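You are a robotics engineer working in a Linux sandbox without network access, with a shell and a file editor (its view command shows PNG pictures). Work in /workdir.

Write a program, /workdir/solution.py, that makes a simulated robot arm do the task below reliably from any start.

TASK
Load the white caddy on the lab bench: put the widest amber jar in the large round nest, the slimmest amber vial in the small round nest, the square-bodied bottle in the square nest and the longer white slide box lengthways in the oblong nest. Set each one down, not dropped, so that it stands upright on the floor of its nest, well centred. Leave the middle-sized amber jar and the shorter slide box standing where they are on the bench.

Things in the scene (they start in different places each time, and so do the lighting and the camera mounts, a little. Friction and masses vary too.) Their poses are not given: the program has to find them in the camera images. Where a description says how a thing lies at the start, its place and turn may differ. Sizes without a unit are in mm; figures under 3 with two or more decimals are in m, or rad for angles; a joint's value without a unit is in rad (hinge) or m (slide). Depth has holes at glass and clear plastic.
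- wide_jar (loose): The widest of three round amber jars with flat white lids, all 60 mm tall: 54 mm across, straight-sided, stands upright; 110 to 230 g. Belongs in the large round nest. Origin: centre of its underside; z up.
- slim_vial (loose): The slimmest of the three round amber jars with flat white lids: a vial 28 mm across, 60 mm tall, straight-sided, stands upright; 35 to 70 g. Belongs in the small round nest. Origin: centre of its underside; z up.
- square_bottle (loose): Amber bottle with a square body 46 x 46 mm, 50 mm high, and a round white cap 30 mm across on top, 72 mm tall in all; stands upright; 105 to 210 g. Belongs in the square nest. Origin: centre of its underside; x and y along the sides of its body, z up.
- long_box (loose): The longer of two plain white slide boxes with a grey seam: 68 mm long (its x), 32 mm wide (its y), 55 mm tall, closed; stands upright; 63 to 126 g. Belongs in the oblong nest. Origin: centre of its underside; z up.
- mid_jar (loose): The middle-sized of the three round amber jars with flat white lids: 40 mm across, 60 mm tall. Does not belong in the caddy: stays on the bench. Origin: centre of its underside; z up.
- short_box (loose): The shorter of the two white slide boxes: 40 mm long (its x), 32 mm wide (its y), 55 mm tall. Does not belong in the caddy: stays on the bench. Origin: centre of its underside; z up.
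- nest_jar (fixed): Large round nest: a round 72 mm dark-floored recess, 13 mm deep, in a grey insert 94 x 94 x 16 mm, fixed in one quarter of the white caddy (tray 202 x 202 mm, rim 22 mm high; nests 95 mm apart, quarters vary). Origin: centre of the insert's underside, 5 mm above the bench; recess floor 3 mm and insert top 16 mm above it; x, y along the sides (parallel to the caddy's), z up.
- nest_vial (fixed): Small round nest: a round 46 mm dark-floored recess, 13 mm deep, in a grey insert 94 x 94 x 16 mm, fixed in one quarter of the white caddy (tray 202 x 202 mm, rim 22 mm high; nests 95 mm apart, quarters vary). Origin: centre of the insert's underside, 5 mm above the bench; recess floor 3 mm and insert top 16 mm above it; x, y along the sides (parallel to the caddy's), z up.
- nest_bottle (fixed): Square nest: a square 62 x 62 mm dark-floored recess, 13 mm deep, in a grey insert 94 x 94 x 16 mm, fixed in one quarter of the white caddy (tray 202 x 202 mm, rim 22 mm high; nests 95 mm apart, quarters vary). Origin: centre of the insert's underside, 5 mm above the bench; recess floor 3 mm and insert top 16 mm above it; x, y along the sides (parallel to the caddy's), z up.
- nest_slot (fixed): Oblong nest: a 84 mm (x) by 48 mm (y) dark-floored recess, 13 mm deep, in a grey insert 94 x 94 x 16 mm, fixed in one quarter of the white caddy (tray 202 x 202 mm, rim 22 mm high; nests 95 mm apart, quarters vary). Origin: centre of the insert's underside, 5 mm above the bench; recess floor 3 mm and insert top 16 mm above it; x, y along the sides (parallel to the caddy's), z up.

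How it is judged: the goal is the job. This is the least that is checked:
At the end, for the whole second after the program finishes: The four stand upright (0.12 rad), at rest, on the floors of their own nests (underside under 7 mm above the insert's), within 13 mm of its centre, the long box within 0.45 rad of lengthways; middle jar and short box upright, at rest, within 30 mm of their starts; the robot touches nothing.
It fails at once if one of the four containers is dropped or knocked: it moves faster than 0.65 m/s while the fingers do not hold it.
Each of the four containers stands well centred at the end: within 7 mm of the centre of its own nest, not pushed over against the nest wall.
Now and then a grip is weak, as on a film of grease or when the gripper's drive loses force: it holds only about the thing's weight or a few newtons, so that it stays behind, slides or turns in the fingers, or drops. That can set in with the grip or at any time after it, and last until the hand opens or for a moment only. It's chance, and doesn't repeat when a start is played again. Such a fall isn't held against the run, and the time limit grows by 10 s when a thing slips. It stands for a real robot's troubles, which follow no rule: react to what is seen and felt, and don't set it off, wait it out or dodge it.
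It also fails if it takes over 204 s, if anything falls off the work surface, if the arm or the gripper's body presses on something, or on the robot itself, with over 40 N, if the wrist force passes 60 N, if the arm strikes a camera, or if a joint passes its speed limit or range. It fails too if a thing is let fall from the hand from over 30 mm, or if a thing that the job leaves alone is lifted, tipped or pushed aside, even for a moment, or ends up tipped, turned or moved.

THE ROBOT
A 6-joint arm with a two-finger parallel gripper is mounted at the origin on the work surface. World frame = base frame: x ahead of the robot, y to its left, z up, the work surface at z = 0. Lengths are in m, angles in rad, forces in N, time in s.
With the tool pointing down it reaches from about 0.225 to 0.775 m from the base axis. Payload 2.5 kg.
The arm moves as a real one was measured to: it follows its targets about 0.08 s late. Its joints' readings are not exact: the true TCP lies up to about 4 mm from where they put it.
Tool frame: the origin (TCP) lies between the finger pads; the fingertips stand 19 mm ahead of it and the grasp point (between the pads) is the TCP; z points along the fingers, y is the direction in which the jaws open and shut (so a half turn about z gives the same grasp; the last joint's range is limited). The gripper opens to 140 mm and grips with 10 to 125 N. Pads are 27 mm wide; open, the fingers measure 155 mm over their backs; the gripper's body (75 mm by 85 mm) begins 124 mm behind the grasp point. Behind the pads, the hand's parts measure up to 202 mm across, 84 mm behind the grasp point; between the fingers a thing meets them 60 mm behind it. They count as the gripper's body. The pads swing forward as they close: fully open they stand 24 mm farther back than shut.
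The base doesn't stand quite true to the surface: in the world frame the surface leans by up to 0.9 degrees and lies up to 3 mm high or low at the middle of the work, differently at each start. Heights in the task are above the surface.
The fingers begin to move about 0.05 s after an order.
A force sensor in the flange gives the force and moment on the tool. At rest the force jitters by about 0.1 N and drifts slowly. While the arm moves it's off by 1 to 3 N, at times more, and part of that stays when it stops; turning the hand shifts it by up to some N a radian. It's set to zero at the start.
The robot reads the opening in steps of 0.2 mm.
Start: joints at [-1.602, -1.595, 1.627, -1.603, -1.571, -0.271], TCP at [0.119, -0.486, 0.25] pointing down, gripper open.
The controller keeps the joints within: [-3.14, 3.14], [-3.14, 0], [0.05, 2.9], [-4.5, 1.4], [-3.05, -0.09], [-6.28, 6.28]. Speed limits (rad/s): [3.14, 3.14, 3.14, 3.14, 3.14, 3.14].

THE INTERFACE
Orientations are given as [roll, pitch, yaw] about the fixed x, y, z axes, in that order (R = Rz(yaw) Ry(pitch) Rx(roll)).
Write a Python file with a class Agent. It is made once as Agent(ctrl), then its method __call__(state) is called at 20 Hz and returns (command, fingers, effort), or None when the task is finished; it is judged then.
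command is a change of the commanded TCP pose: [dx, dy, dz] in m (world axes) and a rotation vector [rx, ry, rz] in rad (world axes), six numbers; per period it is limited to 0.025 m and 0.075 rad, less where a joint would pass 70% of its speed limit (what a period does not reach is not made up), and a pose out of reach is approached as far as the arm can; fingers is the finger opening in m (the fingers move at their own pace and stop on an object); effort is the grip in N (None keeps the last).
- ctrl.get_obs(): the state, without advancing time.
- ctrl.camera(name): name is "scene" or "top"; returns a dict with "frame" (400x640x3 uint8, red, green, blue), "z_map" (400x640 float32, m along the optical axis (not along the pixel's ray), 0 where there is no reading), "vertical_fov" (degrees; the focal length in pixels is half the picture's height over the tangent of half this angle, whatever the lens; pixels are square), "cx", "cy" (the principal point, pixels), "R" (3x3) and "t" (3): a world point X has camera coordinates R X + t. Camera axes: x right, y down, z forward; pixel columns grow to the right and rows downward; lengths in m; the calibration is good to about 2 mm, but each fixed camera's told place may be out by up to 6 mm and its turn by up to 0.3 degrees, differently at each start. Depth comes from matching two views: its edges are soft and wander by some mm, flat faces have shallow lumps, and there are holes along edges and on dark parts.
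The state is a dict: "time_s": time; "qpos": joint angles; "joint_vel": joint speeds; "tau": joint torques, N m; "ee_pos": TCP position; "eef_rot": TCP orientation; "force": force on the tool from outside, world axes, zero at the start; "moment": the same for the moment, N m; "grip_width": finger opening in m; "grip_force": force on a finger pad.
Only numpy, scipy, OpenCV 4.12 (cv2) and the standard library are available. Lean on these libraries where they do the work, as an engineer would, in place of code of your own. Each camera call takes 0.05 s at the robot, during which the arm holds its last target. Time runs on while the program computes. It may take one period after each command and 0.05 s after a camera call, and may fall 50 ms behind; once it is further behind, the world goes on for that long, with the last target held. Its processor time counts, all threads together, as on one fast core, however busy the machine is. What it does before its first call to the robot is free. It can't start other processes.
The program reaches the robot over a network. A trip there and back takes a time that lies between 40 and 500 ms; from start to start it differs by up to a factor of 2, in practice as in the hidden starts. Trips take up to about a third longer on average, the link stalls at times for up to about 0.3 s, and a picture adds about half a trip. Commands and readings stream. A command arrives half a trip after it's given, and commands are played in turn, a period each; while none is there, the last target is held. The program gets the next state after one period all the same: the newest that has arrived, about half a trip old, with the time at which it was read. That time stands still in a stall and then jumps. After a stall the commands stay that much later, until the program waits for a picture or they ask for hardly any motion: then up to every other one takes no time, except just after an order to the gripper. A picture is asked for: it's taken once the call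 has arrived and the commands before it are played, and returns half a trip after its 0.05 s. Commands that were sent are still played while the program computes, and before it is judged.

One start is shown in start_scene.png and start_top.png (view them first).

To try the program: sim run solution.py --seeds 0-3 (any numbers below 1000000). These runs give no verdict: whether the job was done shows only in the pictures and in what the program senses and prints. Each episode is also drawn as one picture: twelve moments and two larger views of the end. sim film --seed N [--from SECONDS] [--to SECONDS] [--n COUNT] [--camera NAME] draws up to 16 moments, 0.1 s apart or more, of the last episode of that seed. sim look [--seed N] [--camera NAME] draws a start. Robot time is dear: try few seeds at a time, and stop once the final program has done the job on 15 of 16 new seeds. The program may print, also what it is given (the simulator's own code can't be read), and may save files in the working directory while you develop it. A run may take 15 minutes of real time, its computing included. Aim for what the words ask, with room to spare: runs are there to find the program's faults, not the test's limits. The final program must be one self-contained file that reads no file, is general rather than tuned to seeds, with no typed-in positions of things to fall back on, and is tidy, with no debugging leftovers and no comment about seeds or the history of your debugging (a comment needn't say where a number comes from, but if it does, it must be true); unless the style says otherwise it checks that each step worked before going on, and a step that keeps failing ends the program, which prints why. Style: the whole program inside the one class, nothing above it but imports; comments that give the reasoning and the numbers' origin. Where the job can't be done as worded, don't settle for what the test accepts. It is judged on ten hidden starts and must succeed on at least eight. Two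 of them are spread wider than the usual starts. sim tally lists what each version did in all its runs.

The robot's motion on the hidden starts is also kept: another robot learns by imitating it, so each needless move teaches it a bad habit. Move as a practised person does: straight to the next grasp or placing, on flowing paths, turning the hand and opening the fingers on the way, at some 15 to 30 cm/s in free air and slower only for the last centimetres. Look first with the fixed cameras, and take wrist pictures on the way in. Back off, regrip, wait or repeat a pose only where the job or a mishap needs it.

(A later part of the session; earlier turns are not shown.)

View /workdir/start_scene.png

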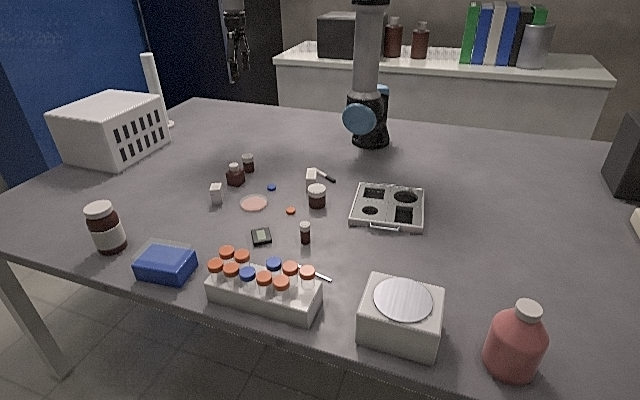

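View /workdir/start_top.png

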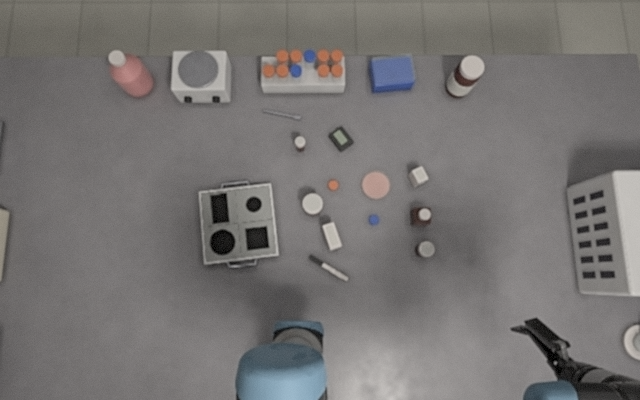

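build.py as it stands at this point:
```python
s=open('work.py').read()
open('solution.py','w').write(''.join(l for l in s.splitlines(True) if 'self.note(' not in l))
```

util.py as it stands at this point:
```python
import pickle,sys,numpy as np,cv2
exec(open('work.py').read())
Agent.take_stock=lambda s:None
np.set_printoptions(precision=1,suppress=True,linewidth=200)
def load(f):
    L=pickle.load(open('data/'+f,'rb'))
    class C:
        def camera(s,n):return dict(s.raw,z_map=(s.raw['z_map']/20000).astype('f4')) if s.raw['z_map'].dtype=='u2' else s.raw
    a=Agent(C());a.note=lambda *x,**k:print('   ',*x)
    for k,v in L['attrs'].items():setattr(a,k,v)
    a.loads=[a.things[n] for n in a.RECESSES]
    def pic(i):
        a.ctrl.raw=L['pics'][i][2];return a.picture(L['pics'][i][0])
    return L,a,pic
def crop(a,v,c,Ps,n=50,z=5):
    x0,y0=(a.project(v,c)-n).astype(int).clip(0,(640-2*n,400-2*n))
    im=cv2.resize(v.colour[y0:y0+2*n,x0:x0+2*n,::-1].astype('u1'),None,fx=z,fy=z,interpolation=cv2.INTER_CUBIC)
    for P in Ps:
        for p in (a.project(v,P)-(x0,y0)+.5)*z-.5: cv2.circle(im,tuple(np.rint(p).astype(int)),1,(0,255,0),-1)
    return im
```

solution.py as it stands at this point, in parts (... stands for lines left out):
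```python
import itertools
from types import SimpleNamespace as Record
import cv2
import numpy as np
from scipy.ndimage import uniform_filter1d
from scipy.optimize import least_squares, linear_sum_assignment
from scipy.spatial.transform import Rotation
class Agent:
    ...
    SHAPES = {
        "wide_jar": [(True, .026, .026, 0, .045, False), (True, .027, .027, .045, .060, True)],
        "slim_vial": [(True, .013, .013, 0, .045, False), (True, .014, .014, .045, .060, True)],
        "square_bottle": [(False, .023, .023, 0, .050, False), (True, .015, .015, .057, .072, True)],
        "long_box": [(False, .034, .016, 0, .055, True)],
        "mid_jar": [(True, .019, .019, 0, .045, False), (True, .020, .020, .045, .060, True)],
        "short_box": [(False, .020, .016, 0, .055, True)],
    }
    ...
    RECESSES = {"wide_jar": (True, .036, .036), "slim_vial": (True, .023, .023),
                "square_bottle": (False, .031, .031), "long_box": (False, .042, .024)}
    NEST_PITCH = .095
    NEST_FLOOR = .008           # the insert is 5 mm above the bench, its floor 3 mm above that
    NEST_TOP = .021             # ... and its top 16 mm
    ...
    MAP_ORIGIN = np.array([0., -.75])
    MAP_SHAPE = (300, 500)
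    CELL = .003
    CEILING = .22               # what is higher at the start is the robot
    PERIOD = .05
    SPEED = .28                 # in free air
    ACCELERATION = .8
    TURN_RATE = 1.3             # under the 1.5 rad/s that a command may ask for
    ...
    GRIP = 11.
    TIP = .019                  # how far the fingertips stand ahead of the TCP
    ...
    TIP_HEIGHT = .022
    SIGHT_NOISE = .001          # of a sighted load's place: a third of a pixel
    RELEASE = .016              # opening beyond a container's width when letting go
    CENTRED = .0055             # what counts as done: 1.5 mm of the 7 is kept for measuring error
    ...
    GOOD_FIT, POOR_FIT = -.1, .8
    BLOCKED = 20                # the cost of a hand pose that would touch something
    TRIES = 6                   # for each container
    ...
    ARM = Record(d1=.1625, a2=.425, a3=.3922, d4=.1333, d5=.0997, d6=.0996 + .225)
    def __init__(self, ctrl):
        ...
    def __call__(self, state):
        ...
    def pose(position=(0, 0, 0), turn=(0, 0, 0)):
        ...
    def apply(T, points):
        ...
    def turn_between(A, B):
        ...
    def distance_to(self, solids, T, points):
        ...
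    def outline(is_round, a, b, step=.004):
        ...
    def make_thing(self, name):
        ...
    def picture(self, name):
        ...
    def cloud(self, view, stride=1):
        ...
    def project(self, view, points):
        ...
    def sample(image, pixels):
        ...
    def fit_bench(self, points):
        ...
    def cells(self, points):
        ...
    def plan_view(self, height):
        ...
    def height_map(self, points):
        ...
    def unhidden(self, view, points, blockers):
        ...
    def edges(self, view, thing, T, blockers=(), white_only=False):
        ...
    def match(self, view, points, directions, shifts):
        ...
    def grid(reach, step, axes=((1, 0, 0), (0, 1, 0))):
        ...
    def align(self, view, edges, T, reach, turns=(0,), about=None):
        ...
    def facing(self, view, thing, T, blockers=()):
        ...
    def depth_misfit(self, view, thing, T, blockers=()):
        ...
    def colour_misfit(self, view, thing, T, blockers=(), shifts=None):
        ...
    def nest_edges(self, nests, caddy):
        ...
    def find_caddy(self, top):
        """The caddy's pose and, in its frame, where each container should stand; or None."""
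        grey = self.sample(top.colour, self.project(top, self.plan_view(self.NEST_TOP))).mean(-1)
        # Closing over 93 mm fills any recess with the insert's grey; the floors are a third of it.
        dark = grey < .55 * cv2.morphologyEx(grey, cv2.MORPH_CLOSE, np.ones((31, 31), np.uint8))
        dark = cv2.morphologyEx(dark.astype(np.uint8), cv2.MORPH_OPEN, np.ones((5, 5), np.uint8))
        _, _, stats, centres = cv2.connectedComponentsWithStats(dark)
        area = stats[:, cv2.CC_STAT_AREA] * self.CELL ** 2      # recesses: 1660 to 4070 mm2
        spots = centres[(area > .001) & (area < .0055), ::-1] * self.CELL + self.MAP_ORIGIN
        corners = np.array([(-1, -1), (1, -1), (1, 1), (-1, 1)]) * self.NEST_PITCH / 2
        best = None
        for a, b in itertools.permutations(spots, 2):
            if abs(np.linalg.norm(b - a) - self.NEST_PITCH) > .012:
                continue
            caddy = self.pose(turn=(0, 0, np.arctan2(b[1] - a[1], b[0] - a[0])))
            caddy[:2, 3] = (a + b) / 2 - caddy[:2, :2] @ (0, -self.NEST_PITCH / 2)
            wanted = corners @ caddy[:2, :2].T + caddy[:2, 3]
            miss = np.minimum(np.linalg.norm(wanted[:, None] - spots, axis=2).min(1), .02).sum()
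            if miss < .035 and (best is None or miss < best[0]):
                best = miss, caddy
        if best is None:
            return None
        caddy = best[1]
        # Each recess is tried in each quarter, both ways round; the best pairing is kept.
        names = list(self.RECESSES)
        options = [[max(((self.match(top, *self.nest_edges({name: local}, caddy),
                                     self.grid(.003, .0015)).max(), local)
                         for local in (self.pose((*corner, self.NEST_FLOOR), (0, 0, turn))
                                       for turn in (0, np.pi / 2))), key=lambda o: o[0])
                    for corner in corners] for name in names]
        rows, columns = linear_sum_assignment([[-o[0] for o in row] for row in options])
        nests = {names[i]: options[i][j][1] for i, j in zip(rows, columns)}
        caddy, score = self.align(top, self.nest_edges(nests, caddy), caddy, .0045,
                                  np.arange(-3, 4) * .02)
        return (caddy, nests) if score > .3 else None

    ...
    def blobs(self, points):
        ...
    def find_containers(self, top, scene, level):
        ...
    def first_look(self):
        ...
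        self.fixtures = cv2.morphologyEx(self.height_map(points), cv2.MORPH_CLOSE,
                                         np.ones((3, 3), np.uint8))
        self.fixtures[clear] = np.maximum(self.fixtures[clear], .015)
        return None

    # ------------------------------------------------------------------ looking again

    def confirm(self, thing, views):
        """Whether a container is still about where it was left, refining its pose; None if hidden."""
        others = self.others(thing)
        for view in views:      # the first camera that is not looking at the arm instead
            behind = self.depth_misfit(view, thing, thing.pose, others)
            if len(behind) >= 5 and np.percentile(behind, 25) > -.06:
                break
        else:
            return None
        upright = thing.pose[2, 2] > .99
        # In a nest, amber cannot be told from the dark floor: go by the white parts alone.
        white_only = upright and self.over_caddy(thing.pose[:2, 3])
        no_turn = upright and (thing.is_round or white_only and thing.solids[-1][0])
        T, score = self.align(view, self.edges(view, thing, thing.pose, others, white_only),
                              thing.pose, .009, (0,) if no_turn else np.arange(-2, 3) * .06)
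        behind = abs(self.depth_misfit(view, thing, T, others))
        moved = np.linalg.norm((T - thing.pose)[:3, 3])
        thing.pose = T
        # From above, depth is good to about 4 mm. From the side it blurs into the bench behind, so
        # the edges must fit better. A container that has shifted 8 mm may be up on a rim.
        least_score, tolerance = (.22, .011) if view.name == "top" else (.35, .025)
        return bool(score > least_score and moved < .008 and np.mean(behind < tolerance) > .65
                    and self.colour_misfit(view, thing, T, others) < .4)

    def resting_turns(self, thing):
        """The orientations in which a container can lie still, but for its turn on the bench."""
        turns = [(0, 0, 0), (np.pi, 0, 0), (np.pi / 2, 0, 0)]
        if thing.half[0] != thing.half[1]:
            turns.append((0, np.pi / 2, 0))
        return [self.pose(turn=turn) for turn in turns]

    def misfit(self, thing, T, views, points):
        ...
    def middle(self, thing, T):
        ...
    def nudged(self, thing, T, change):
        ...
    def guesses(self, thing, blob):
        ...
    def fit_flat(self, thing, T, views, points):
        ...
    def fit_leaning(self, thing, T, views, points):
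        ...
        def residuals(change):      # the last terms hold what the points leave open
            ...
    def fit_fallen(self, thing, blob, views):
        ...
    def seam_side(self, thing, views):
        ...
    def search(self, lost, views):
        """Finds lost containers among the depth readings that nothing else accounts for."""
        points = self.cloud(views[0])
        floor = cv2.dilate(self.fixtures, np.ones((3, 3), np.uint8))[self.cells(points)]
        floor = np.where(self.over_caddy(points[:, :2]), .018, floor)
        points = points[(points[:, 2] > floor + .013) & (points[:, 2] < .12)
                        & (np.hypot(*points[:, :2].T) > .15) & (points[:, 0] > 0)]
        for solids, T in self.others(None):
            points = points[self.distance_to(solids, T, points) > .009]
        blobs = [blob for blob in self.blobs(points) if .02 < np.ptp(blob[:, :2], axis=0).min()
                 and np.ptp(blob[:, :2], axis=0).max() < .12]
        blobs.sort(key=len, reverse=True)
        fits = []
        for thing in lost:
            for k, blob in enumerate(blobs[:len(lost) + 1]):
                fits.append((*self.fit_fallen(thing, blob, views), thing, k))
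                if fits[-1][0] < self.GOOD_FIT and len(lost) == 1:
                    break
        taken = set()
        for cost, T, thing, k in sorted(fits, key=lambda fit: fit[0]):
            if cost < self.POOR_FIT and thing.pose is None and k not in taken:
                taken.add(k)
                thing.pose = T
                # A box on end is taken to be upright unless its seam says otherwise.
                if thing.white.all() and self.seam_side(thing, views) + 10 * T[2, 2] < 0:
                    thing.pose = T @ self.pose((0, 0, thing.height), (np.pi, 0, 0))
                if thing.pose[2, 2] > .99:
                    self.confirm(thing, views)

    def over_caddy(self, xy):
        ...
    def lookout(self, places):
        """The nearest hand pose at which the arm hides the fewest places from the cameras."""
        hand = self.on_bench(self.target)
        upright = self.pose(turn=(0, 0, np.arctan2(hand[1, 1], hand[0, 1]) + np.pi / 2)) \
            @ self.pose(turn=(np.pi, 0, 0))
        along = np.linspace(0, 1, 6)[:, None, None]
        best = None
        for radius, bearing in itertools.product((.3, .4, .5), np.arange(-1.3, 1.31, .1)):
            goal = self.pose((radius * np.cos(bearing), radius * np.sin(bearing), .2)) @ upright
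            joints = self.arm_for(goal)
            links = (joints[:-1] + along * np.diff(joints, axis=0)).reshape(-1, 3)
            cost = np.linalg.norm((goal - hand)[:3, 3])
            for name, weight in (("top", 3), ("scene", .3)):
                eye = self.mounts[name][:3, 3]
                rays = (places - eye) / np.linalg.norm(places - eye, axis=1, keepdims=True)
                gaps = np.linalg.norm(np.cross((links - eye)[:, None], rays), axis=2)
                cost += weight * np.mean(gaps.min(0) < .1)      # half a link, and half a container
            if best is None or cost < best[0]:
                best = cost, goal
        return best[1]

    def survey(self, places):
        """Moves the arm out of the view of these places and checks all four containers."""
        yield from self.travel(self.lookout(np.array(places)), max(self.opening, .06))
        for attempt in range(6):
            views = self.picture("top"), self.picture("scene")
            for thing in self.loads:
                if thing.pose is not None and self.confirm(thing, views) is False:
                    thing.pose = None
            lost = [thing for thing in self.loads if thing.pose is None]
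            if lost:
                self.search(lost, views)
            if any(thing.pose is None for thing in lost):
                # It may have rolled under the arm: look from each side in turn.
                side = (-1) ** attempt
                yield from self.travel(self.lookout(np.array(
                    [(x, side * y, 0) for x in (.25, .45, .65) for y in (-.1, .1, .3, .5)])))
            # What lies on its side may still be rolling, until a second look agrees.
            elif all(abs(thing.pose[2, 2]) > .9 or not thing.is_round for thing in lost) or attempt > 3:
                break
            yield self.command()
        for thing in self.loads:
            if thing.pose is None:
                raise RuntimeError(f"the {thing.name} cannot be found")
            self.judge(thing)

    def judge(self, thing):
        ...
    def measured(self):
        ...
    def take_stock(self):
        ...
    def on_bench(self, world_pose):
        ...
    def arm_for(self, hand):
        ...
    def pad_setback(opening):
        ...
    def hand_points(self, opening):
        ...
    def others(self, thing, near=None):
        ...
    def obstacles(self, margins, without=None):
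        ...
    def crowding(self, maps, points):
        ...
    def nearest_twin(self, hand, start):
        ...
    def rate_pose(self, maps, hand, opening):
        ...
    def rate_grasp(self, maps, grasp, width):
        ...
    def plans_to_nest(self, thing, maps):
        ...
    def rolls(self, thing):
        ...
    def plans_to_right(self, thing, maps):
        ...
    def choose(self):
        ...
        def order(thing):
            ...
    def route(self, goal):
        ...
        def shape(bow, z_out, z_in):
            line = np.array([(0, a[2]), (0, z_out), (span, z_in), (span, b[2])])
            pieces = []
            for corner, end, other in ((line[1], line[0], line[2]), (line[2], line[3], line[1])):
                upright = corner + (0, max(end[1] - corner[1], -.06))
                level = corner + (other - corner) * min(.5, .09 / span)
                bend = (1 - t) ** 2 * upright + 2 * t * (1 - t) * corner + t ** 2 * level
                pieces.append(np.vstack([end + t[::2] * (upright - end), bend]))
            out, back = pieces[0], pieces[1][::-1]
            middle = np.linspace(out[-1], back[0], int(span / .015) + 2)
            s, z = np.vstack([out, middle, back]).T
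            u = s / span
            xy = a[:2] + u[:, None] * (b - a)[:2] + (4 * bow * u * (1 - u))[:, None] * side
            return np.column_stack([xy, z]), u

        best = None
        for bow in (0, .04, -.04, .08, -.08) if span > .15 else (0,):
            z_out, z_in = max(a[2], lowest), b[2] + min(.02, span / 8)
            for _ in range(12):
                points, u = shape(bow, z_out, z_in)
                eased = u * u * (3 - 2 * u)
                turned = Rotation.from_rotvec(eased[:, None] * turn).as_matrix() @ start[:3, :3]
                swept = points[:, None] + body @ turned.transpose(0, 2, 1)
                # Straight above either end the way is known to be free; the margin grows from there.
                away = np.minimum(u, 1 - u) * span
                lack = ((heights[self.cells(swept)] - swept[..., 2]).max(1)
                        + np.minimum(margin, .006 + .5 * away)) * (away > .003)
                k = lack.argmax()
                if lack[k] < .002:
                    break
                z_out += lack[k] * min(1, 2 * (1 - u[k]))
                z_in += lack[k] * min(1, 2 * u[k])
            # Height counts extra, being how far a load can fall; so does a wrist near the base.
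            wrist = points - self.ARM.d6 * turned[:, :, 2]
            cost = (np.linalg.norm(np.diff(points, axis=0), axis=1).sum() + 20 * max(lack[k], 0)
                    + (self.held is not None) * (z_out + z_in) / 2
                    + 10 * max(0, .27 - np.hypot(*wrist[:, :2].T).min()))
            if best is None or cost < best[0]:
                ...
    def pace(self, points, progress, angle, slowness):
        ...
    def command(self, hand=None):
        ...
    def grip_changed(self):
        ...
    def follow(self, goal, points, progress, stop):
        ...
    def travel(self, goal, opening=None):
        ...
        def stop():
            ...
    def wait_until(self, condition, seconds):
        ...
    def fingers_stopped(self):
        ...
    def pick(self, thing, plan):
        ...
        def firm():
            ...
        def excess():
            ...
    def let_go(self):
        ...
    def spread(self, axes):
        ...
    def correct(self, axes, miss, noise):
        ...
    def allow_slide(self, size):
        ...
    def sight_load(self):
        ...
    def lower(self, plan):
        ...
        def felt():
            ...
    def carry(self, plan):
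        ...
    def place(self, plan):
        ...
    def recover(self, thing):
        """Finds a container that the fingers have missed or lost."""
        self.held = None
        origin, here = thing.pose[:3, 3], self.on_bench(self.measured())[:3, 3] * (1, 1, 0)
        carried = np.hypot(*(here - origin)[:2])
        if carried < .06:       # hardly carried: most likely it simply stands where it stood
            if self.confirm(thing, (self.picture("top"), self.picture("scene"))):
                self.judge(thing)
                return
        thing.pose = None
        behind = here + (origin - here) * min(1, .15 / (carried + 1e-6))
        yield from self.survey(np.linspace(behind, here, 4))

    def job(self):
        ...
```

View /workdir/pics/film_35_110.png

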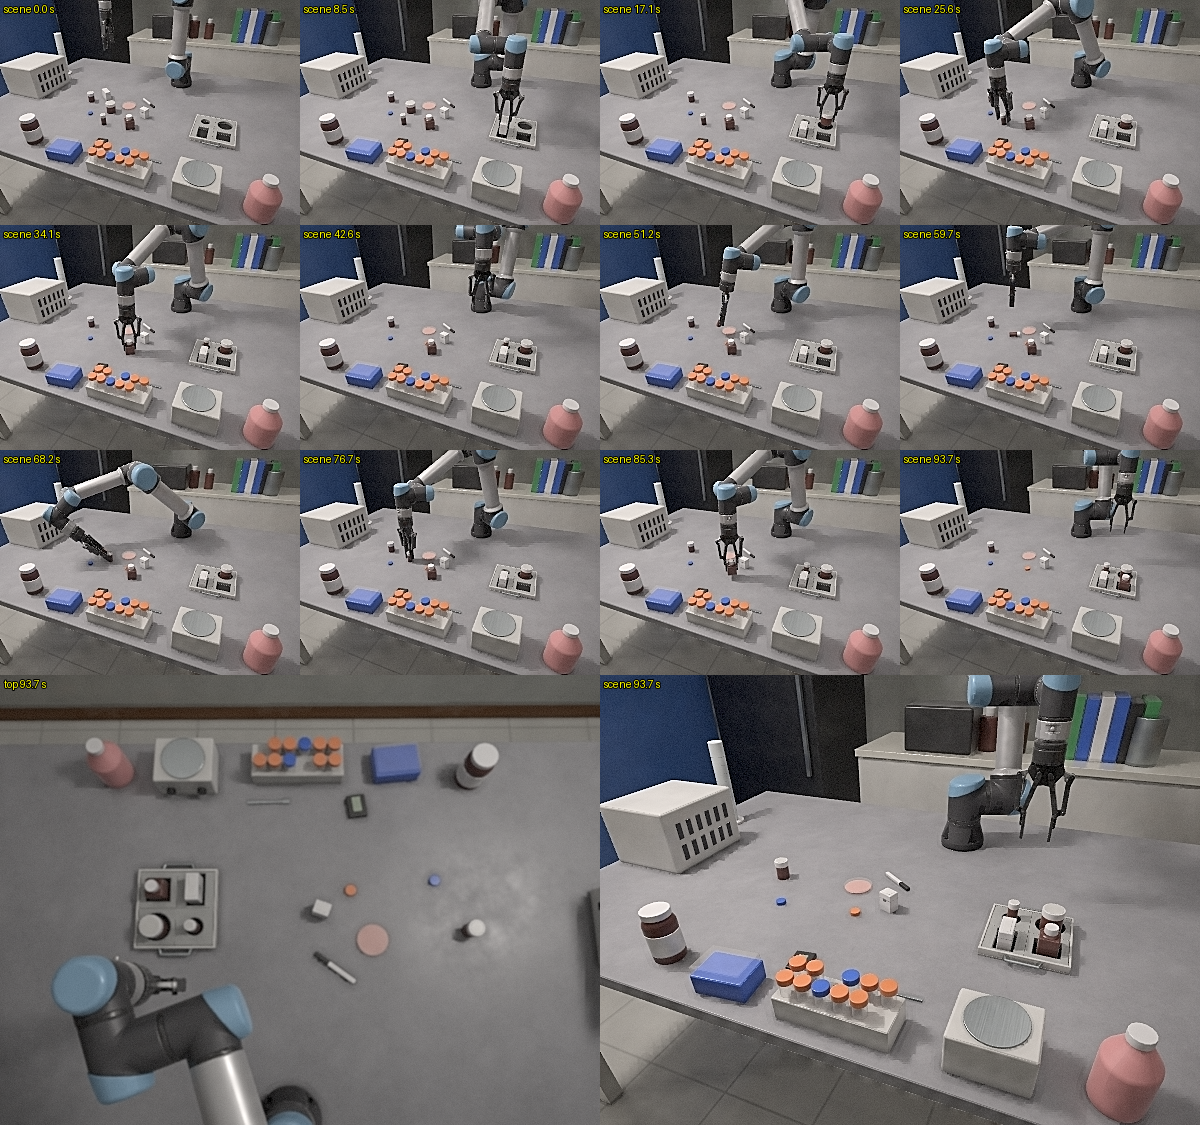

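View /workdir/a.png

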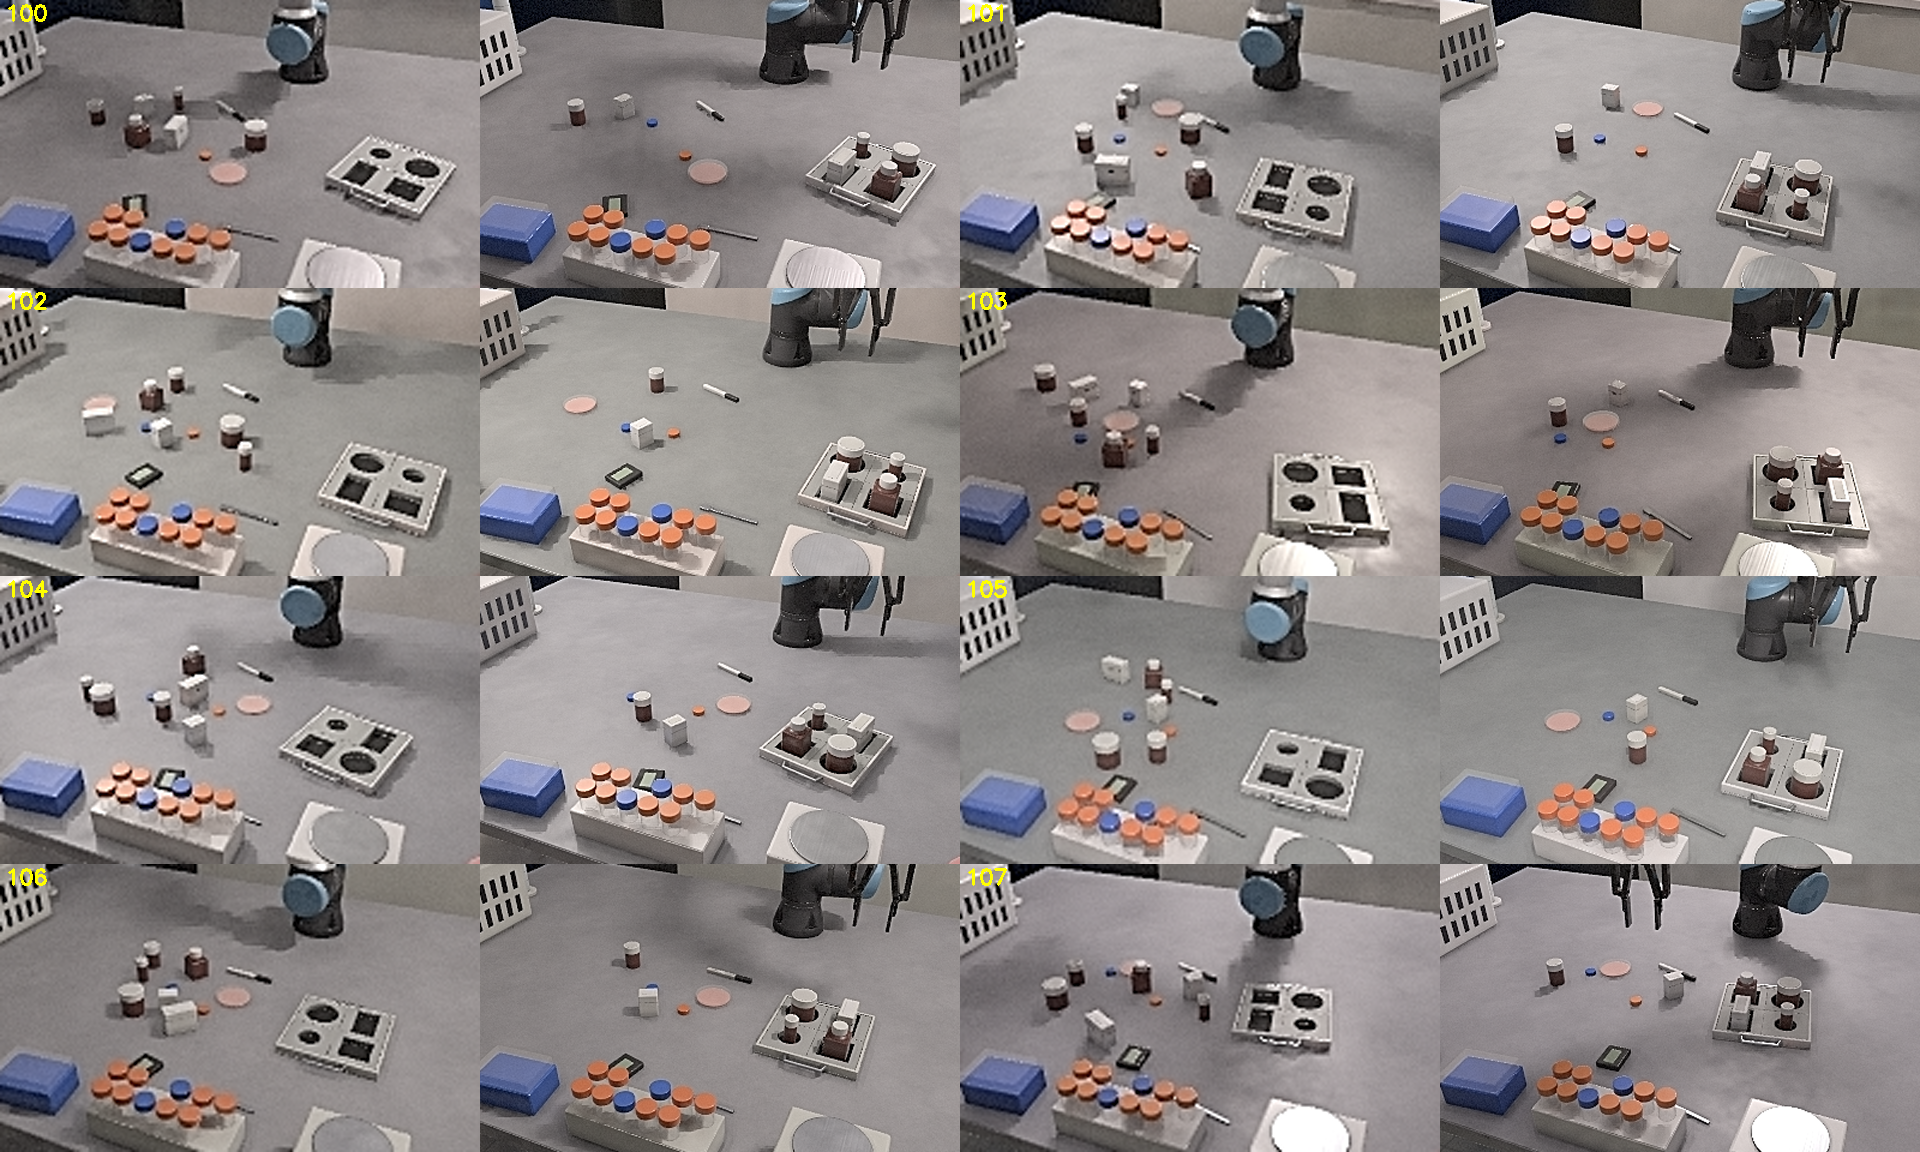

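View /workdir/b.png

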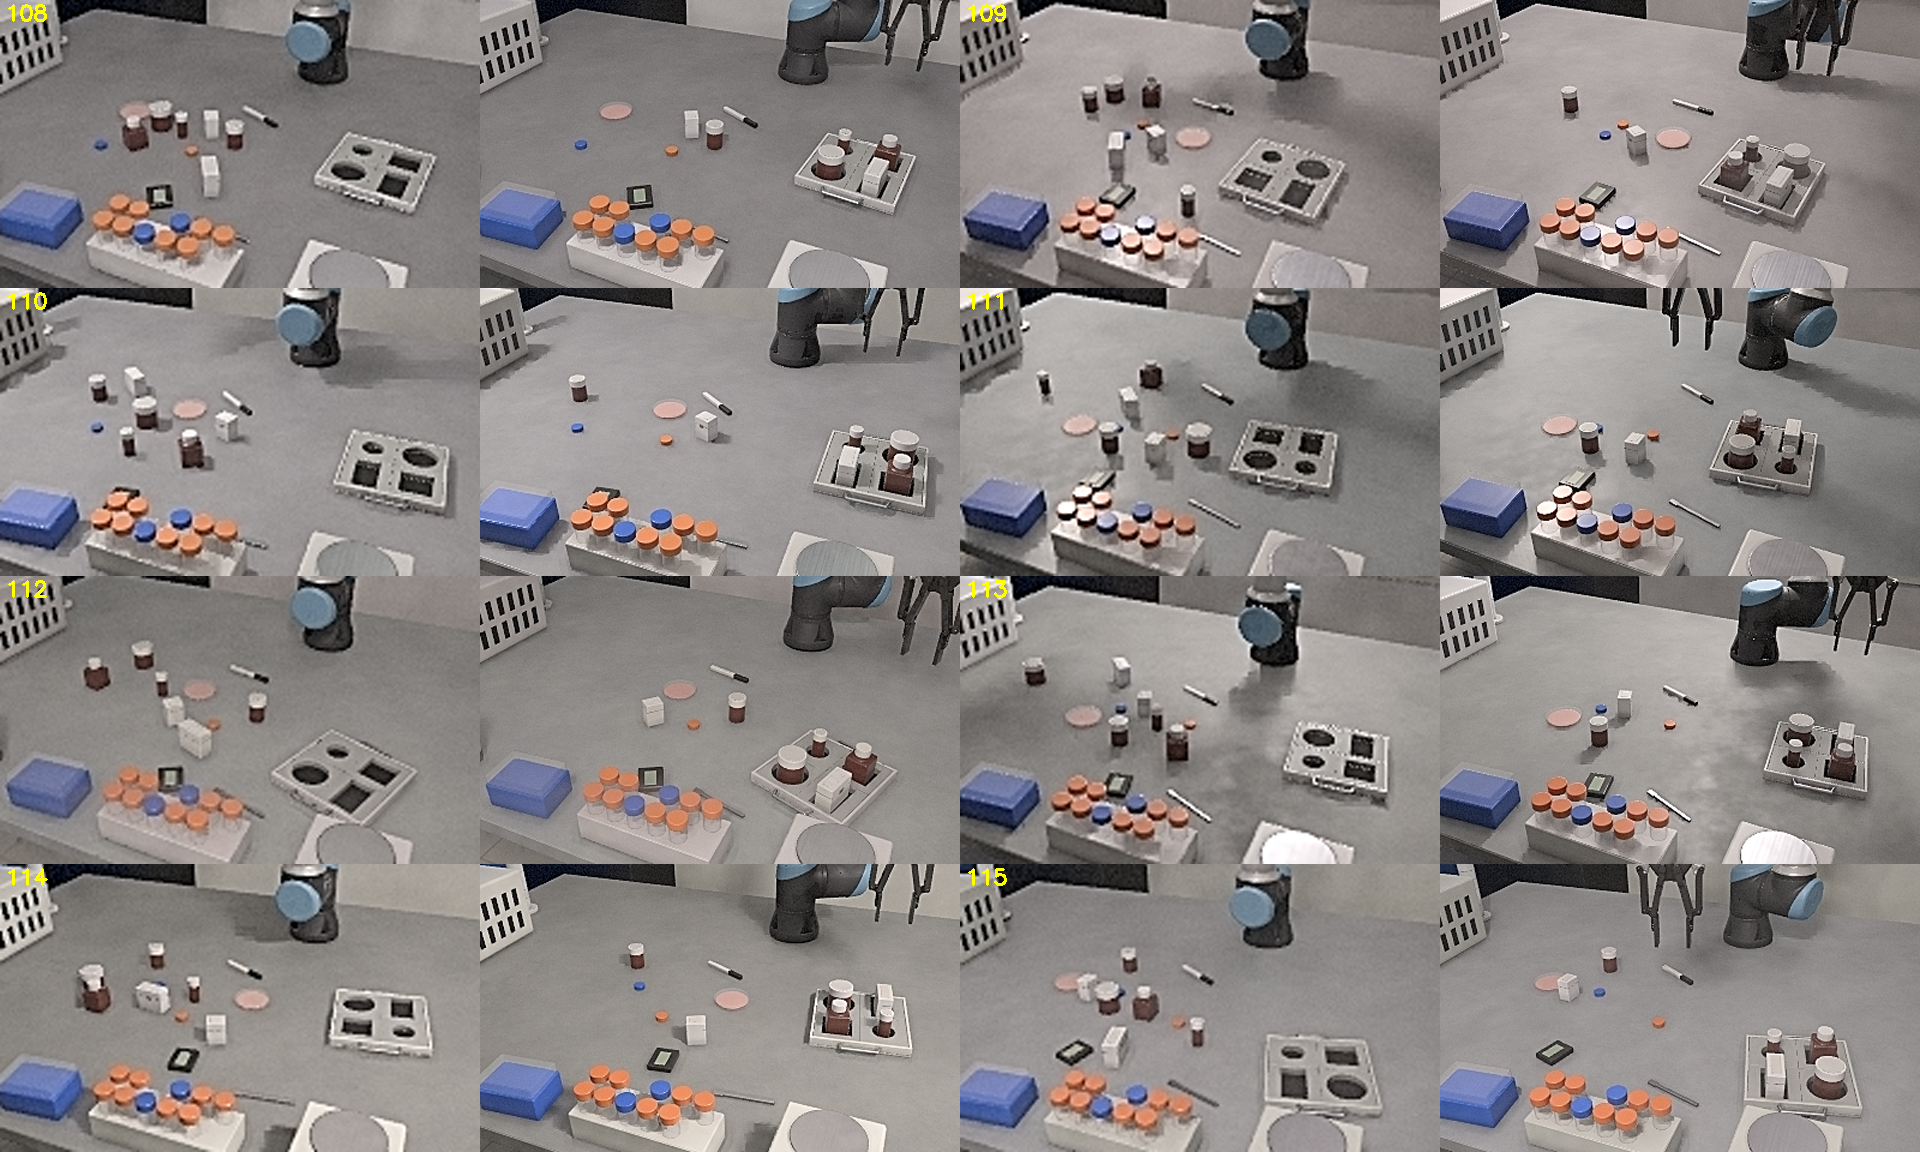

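```bash
cd /workdir; sim film --seed 110 --from 35 --to 46 --n 6 --camera top; ls -t pics | head -1; cp pics/$(ls -t pics | head -1) a.png
```

View /workdir/a.png

```text
picture: /workdir/pics/part_0_110.png
part_0_110.png
```

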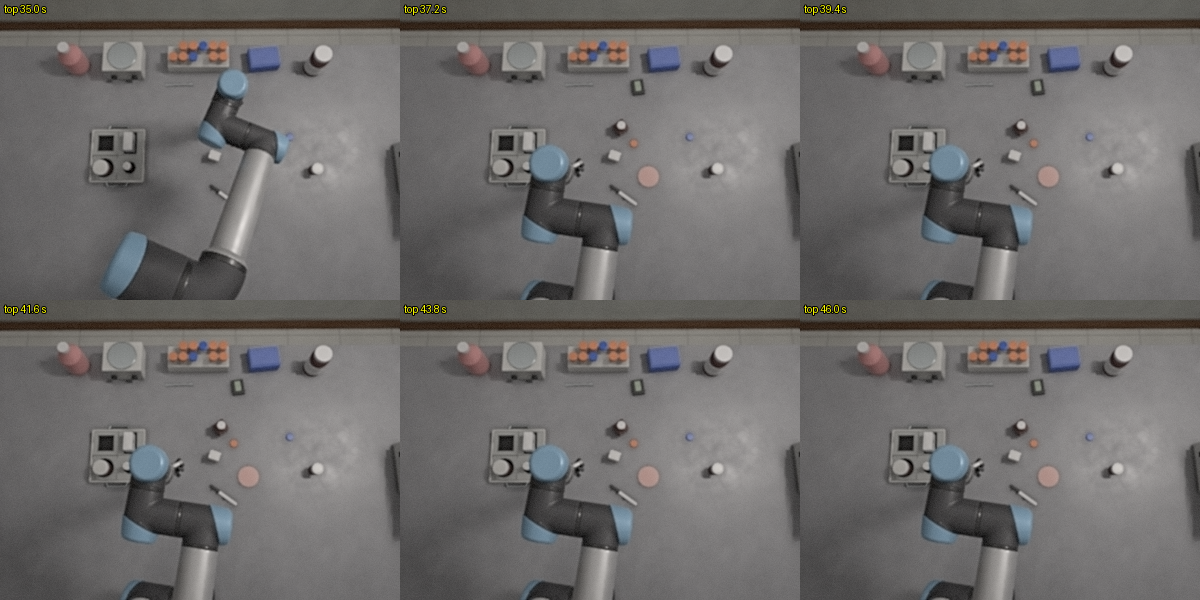

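```bash
cd /workdir; python3 - <<'E'
s=open('work.py').read()
def rep(a,b):
    global s
    assert a in s,a
    s=s.replace(a,b)
def between(a,b,new):
    global s
    i=s.index(a);j=s.index(b,i);s=s[:i]+new+s[j:]
between("    def confirm(","        upright = thing.pose[2, 2] > .99",'''    def sight_gaps(self, hand, camera, places):
        """How far the arm's centre line passes from a camera's line of sight to each place."""
        joints, eye = self.arm_for(hand), self.mounts[camera][:3, 3]
        if joints is None:
            return np.zeros(len(places))
        links = joints[:-1] + np.linspace(0, 1, 6)[:, None, None] * np.diff(joints, axis=0)
        rays = (places - eye) / np.linalg.norm(places - eye, axis=1, keepdims=True)
        return np.linalg.norm(np.cross(links.reshape(-1, 1, 3) - eye, rays), axis=2).min(0)

    def in_plain_view(self, place):
        """Whether the top camera sees all of a container there; half of one fits many poses."""
        # Half a link's thickness and half a container, as it appears at the arm's height.
        return self.sight_gaps(self.on_bench(self.target), "top", place[None])[0] > .085

    def confirm(self, thing, view):
        """Whether a container is still about where it was left; if so, refines its pose."""
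        others = self.others(thing)
''')
between("        self.note(\"confirm\"","    def resting_turns(",'''        # From above, depth is good to about 4 mm. From the side it blurs into the bench behind, so
        # the edges must fit better. A container that has shifted 8 mm may be up on a rim.
        least_score, tolerance = (.22, .011) if view.name == "top" else (.35, .025)
        found = (score > least_score and moved < .008 and np.sum(behind < tolerance) > .65 * len(behind)
                 and self.colour_misfit(view, thing, T, others) < .4)
        self.note("confirm", view.name, thing.name, (T - thing.pose)[:3, 3] * 1e3, score, np.sort(behind)[int(.65 * len(behind)):][:1] * 1e3, found)
        if found:
            thing.pose = T
        return found

''')
rep("self.confirm(thing, views)\n","self.confirm(thing, views[0])\n")
rep('''                 and np.ptp(blob[:, :2], axis=0).max() < .12]''','''                 and np.ptp(blob[:, :2], axis=0).max() < .12 and self.in_plain_view(blob.mean(0))]''')
between("        along = np.linspace(0, 1, 6)[:, None, None]\n        best = None","            if best is None or cost < best[0]:\n                best = cost, goal",'''        best = None
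        for radius, bearing in itertools.product((.3, .4, .5), np.arange(-1.3, 1.31, .1)):
            goal = self.pose((radius * np.cos(bearing), radius * np.sin(bearing), .2)) @ upright
            cost = np.linalg.norm((goal - hand)[:3, 3]) + sum(
                weight * np.mean(self.sight_gaps(goal, camera, places) < .1)
                for camera, weight in (("top", 3), ("scene", .3)))
''')
rep('''                if thing.pose is not None and self.confirm(thing, views) is False:
''','''                if (thing.pose is not None and self.in_plain_view(thing.pose[:3, 3])
                        and not self.confirm(thing, views[0])):
''')
rep("and checks all four containers.","and checks the containers in sight.")
rep('''            if self.confirm(thing, (self.picture("top"), self.picture("scene"))):
''','''            if self.confirm(thing, self.picture("top" if self.in_plain_view(origin) else "scene")):
''')
rep("        self.held = None\n        origin, here","        self.held = None\n        origin, here")
open('work.py','w').write(s)
E
python3 build.py; awk 'length>104{print FNR": "length}' solution.py; sed -n '/def confirm/,/def resting/p;/def lookout/,/def judge/p' solution.py
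# offline: can a lookout always show all four nests, wherever the caddy is?
cat > t10.py <<'E'
from util import *
L,a,pic=load('log_20462421.pkl');bad=0;n=0
for x in np.arange(.38,.68,.06):
  for y in np.arange(-.1,.45,.07):
    for yaw in (0,.4,.8):
        P=a.apply(a.pose((x,y,.008),(0,0,yaw)),np.array([(i,j,0) for i in(-1,1) for j in(-1,1)])*.0475)
        a.target=a.bench@a.pose(P[0]+(0,0,.04),(np.pi,0,0));a.target=a.bench@a.lookout(P);n+=1
        bad+=not all(a.in_plain_view(p) for p in P)
print(bad,n)
E
python3 t10.py
(cat work.py wrap.txt; cat <<'E'

Dev = Agent
class Agent(Dev):
    # Development only: topples the vial on the bench and leaves the jar on its nest's rim.
    def place(s, plan):
        th = s.held
        if th.name not in ('wide_jar', 'slim_vial') or th.tries > 1: return (yield from super().place(plan))
        hand = s.on_bench(s.target); base = 0
        g = hand @ s.pose(turn=(0, dict(slim_vial=.7, wide_jar=0)[th.name] * (-1 if hand[:2, 0] @ hand[:2, 3] > 0 else 1), 0))
        if th.name == 'wide_jar': g[:2, 3] = plan.spot[:2, 3] + (.013, .008); base = .02
        g[2, 3] += base + .008 - min(s.apply(g @ s.load, th.hull)[:, 2].min(), s.apply(g, s.hand_points(s.held_width))[:, 2].min())
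        yield from s.travel(g)
        s.held_width += .02; s.held = None; s.opening = s.held_width + .02
        for _ in range(20): yield s.command()
        old = th.pose; th.pose = g @ s.load
        yield from s.travel(s.pose((0, 0, .1)) @ g)
        th.pose = old
        return False
E
) > dev2.py; sim run dev2.py --seeds 110 | grep -v ' off '
```

```text
    def confirm(self, thing, view):
        """Whether a container is still about where it was left; if so, refines its pose."""
        others = self.others(thing)
        upright = thing.pose[2, 2] > .99
        # In a nest, amber cannot be told from the dark floor: go by the white parts alone.
        white_only = upright and self.over_caddy(thing.pose[:2, 3])
        no_turn = upright and (thing.is_round or white_only and thing.solids[-1][0])
        T, score = self.align(view, self.edges(view, thing, thing.pose, others, white_only),
                              thing.pose, .009, (0,) if no_turn else np.arange(-2, 3) * .06)
        behind = abs(self.depth_misfit(view, thing, T, others))
        moved = np.linalg.norm((T - thing.pose)[:3, 3])
        # From above, depth is good to about 4 mm. From the side it blurs into the bench behind, so
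        # the edges must fit better. A container that has shifted 8 mm may be up on a rim.
        least_score, tolerance = (.22, .011) if view.name == "top" else (.35, .025)
        found = (score > least_score and moved < .008 and np.sum(behind < tolerance) > .65 * len(behind)
                 and self.colour_misfit(view, thing, T, others) < .4)
        if found:
            thing.pose = T
        return found

    def resting_turns(self, thing):
    def lookout(self, places):
        """The nearest hand pose at which the arm hides the fewest places from the cameras."""
        hand = self.on_bench(self.target)
        upright = self.pose(turn=(0, 0, np.arctan2(hand[1, 1], hand[0, 1]) + np.pi / 2)) \
            @ self.pose(turn=(np.pi, 0, 0))
        best = None
        for radius, bearing in itertools.product((.3, .4, .5), np.arange(-1.3, 1.31, .1)):
            goal = self.pose((radius * np.cos(bearing), radius * np.sin(bearing), .2)) @ upright
            cost = np.linalg.norm((goal - hand)[:3, 3]) + sum(
                weight * np.mean(self.sight_gaps(goal, camera, places) < .1)
                for camera, weight in (("top", 3), ("scene", .3)))
            if best is None or cost < best[0]:
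                best = cost, goal
        return best[1]

    def survey(self, places):
        """Moves the arm out of the view of these places and checks the containers in sight."""
        yield from self.travel(self.lookout(np.array(places)), max(self.opening, .06))
        for attempt in range(6):
            views = self.picture("top"), self.picture("scene")
            for thing in self.loads:
                if (thing.pose is not None and self.in_plain_view(thing.pose[:3, 3])
                        and not self.confirm(thing, views[0])):
                    thing.pose = None
            lost = [thing for thing in self.loads if thing.pose is None]
            if lost:
                self.search(lost, views)
            if any(thing.pose is None for thing in lost):
                # It may have rolled under the arm: look from each side in turn.
                side = (-1) ** attempt
                yield from self.travel(self.lookout(np.array(
                    [(x, side * y, 0) for x in (.25, .45, .65) for y in (-.1, .1, .3, .5)])))
            # What lies on its side may still be rolling, until a second look agrees.
            elif all(abs(thing.pose[2, 2]) > .9 or not thing.is_round for thing in lost) or attempt > 3:
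                break
            yield self.command()
        for thing in self.loads:
            if thing.pose is None:
                raise RuntimeError(f"the {thing.name} cannot be found")
            self.judge(thing)

    def judge(self, thing):
0 144
seed 110: ran (127.13 s, 1.09 s of it while the program computed)
  peaks (forces smoothed over 0.04 s; joint_speed as a share of its limit): {'wrist_N': 27.06, 'joint_speed': 0.44}
  printed:
    0.97 plan long_box 1.089 0.064 True
    7.66 sight long_box [3.75 1.5 ] 0.681 surprise 1.005
    8.60 touch 1.539
    9.11 plan wide_jar 0.021 0.086 True
    The grip on the wide_jar failed.
    19.82 confirm top slim_vial [0. 0. 0.] 0.496 [7.99] True
    19.82 confirm top square_bottle [0. 0. 0.] 0.490 [6.56] True
    19.82 confirm top long_box [-1.5  0.5  0. ] 0.475 [4.67] True
    19.82 fits wide_jar [('-0.61', '0.94', 18), ('-0.08', '1.00', 21), ('0.29', '-0.98', 75), ('0.63', '0.00', 48), ('0.70', '0.00', 48)]
    19.82 found wide_jar -0.613 [459.64 349.87  17.69] [-0.23 -0.25  0.94]
    19.82 plan wide_jar 1.227 0.086 True
    Going for the wide_jar again.
    25.82 sight wide_jar [ 2.25 -5.  ] 0.498 surprise 4.630
    26.77 touch 2.078
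    27.27 plan slim_vial 0.144 0.060 True
    The grip on the slim_vial failed.
    36.38 resync [-4.38  1.07 -2.23]
    36.38 confirm scene slim_vial [10.5 10.5  0. ] 0.206 [85.99] False
    39.97 confirm top wide_jar [-7.  -1.5  0. ] 0.581 [5.38] True
    39.97 confirm top square_bottle [0. 0. 0.] 0.499 [6.5] True
    39.97 confirm top long_box [0.5 0.5 0. ] 0.496 [4.44] True
    39.97 fits slim_vial [('-0.66', '0.00', 14), ('-0.20', '0.00', 14), ('-0.05', '0.00', 14), ('0.15', '0.00', 14), ('0.35', '0.00', 14)]
    39.97 found slim_vial -0.656 [ 607.55 -249.76   14.  ] [1.   0.08 0.  ]
    41.32 confirm top wide_jar [0. 0. 0.] 0.583 [4.48] True
    41.32 confirm top slim_vial [0. 0. 0.] 0.429 [5.49] True
    41.32 confirm top square_bottle [0. 0. 0.] 0.499 [4.61] True
    41.32 confirm top long_box [0. 0. 0.] 0.488 [5.59] True
    41.32 plan wide_jar 0.096 0.086 True
    Going for the wide_jar again.
    46.06 sight wide_jar [ 0.25 -1.  ] 0.468 surprise 0.558
    47.83 touch 0.378
    48.33 plan square_bottle 0.733 0.078 True
    54.84 sight square_bottle [ 0.5  -1.25] 0.455 surprise 0.000
    55.92 touch 1.326
    56.42 plan slim_vial 12.302 0.060 False
    Going for the slim_vial again: it has fallen.
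    81.85 touch None
    85.23 confirm top wide_jar [-1.5  0.   0. ] 0.587 [4.86] True
    85.23 confirm top square_bottle [-2.5  1.   0. ] 0.618 [3.04] True
    85.23 confirm top long_box [0. 0. 0.] 0.491 [3.83] True
    85.23 fits slim_vial [('-0.55', '0.00', 14), ('-0.11', '0.00', 14), ('0.16', '0.00', 14), ('0.21', '0.00', 14), ('0.41', '0.00', 14)]
    85.23 found slim_vial -0.546 [ 605.08 -112.8    14.  ] [1.   0.07 0.  ]
    86.48 confirm top wide_jar [0. 0. 0.] 0.586 [4.01] True
    86.48 confirm top slim_vial [0. 3. 0.] 0.418 [3.67] True
    86.48 confirm top square_bottle [0. 0. 0.] 0.618 [6.77] True
    86.48 confirm top long_box [0. 0. 0.] 0.490 [3.94] True
    86.48 plan slim_vial 1.806 0.060 False
    Going for the slim_vial again: it has fallen.
    90.89 slip 0.000 0.000
    The grip on the slim_vial failed.
    91.51 confirm scene slim_vial [-1.5  0.   0. ] 0.508 [4.12] True
    91.51 plan slim_vial 1.697 0.060 False
    Going for the slim_vial again: it has fallen.
    111.43 touch -2.409
    116.35 confirm top wide_jar [0. 0. 0.] 0.585 [4.75] True
    116.35 confirm top square_bottle [0. 0. 0.] 0.619 [4.77] True
    116.35 confirm top long_box [0. 0. 0.] 0.492 [5.26] True
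    116.35 fits slim_vial [('-0.53', '1.00', 0), ('1.06', '-1.00', 60), ('inf', '0.00', 47), ('inf', '0.00', 47), ('inf', '0.00', 47)]
    116.35 confirm top slim_vial [0. 0. 0.] 0.519 [5.99] True
    116.35 found slim_vial -0.531 [ 607.72 -115.77    0.  ] [0. 0. 1.]
    116.35 plan slim_vial 0.192 0.060 True
    Going for the slim_vial again.
    121.31 sight slim_vial [0.25 1.75] 0.542 surprise 0.556
    122.41 touch 1.771
    125.43 confirm top wide_jar [0. 0. 0.] 0.584 [5.78] True
    125.43 confirm top slim_vial [-1.5 -1.   0. ] 0.598 [5.88] True
    125.43 confirm top square_bottle [0. 0. 0.] 0.612 [5.17] True
    125.43 confirm top long_box [ 0.  -0.5  0. ] 0.476 [5.78] True
    124.22 END
    log_21993788.pkl
seed 110 drawn, picture: /workdir/pics/film_40_110.png
1 run
```

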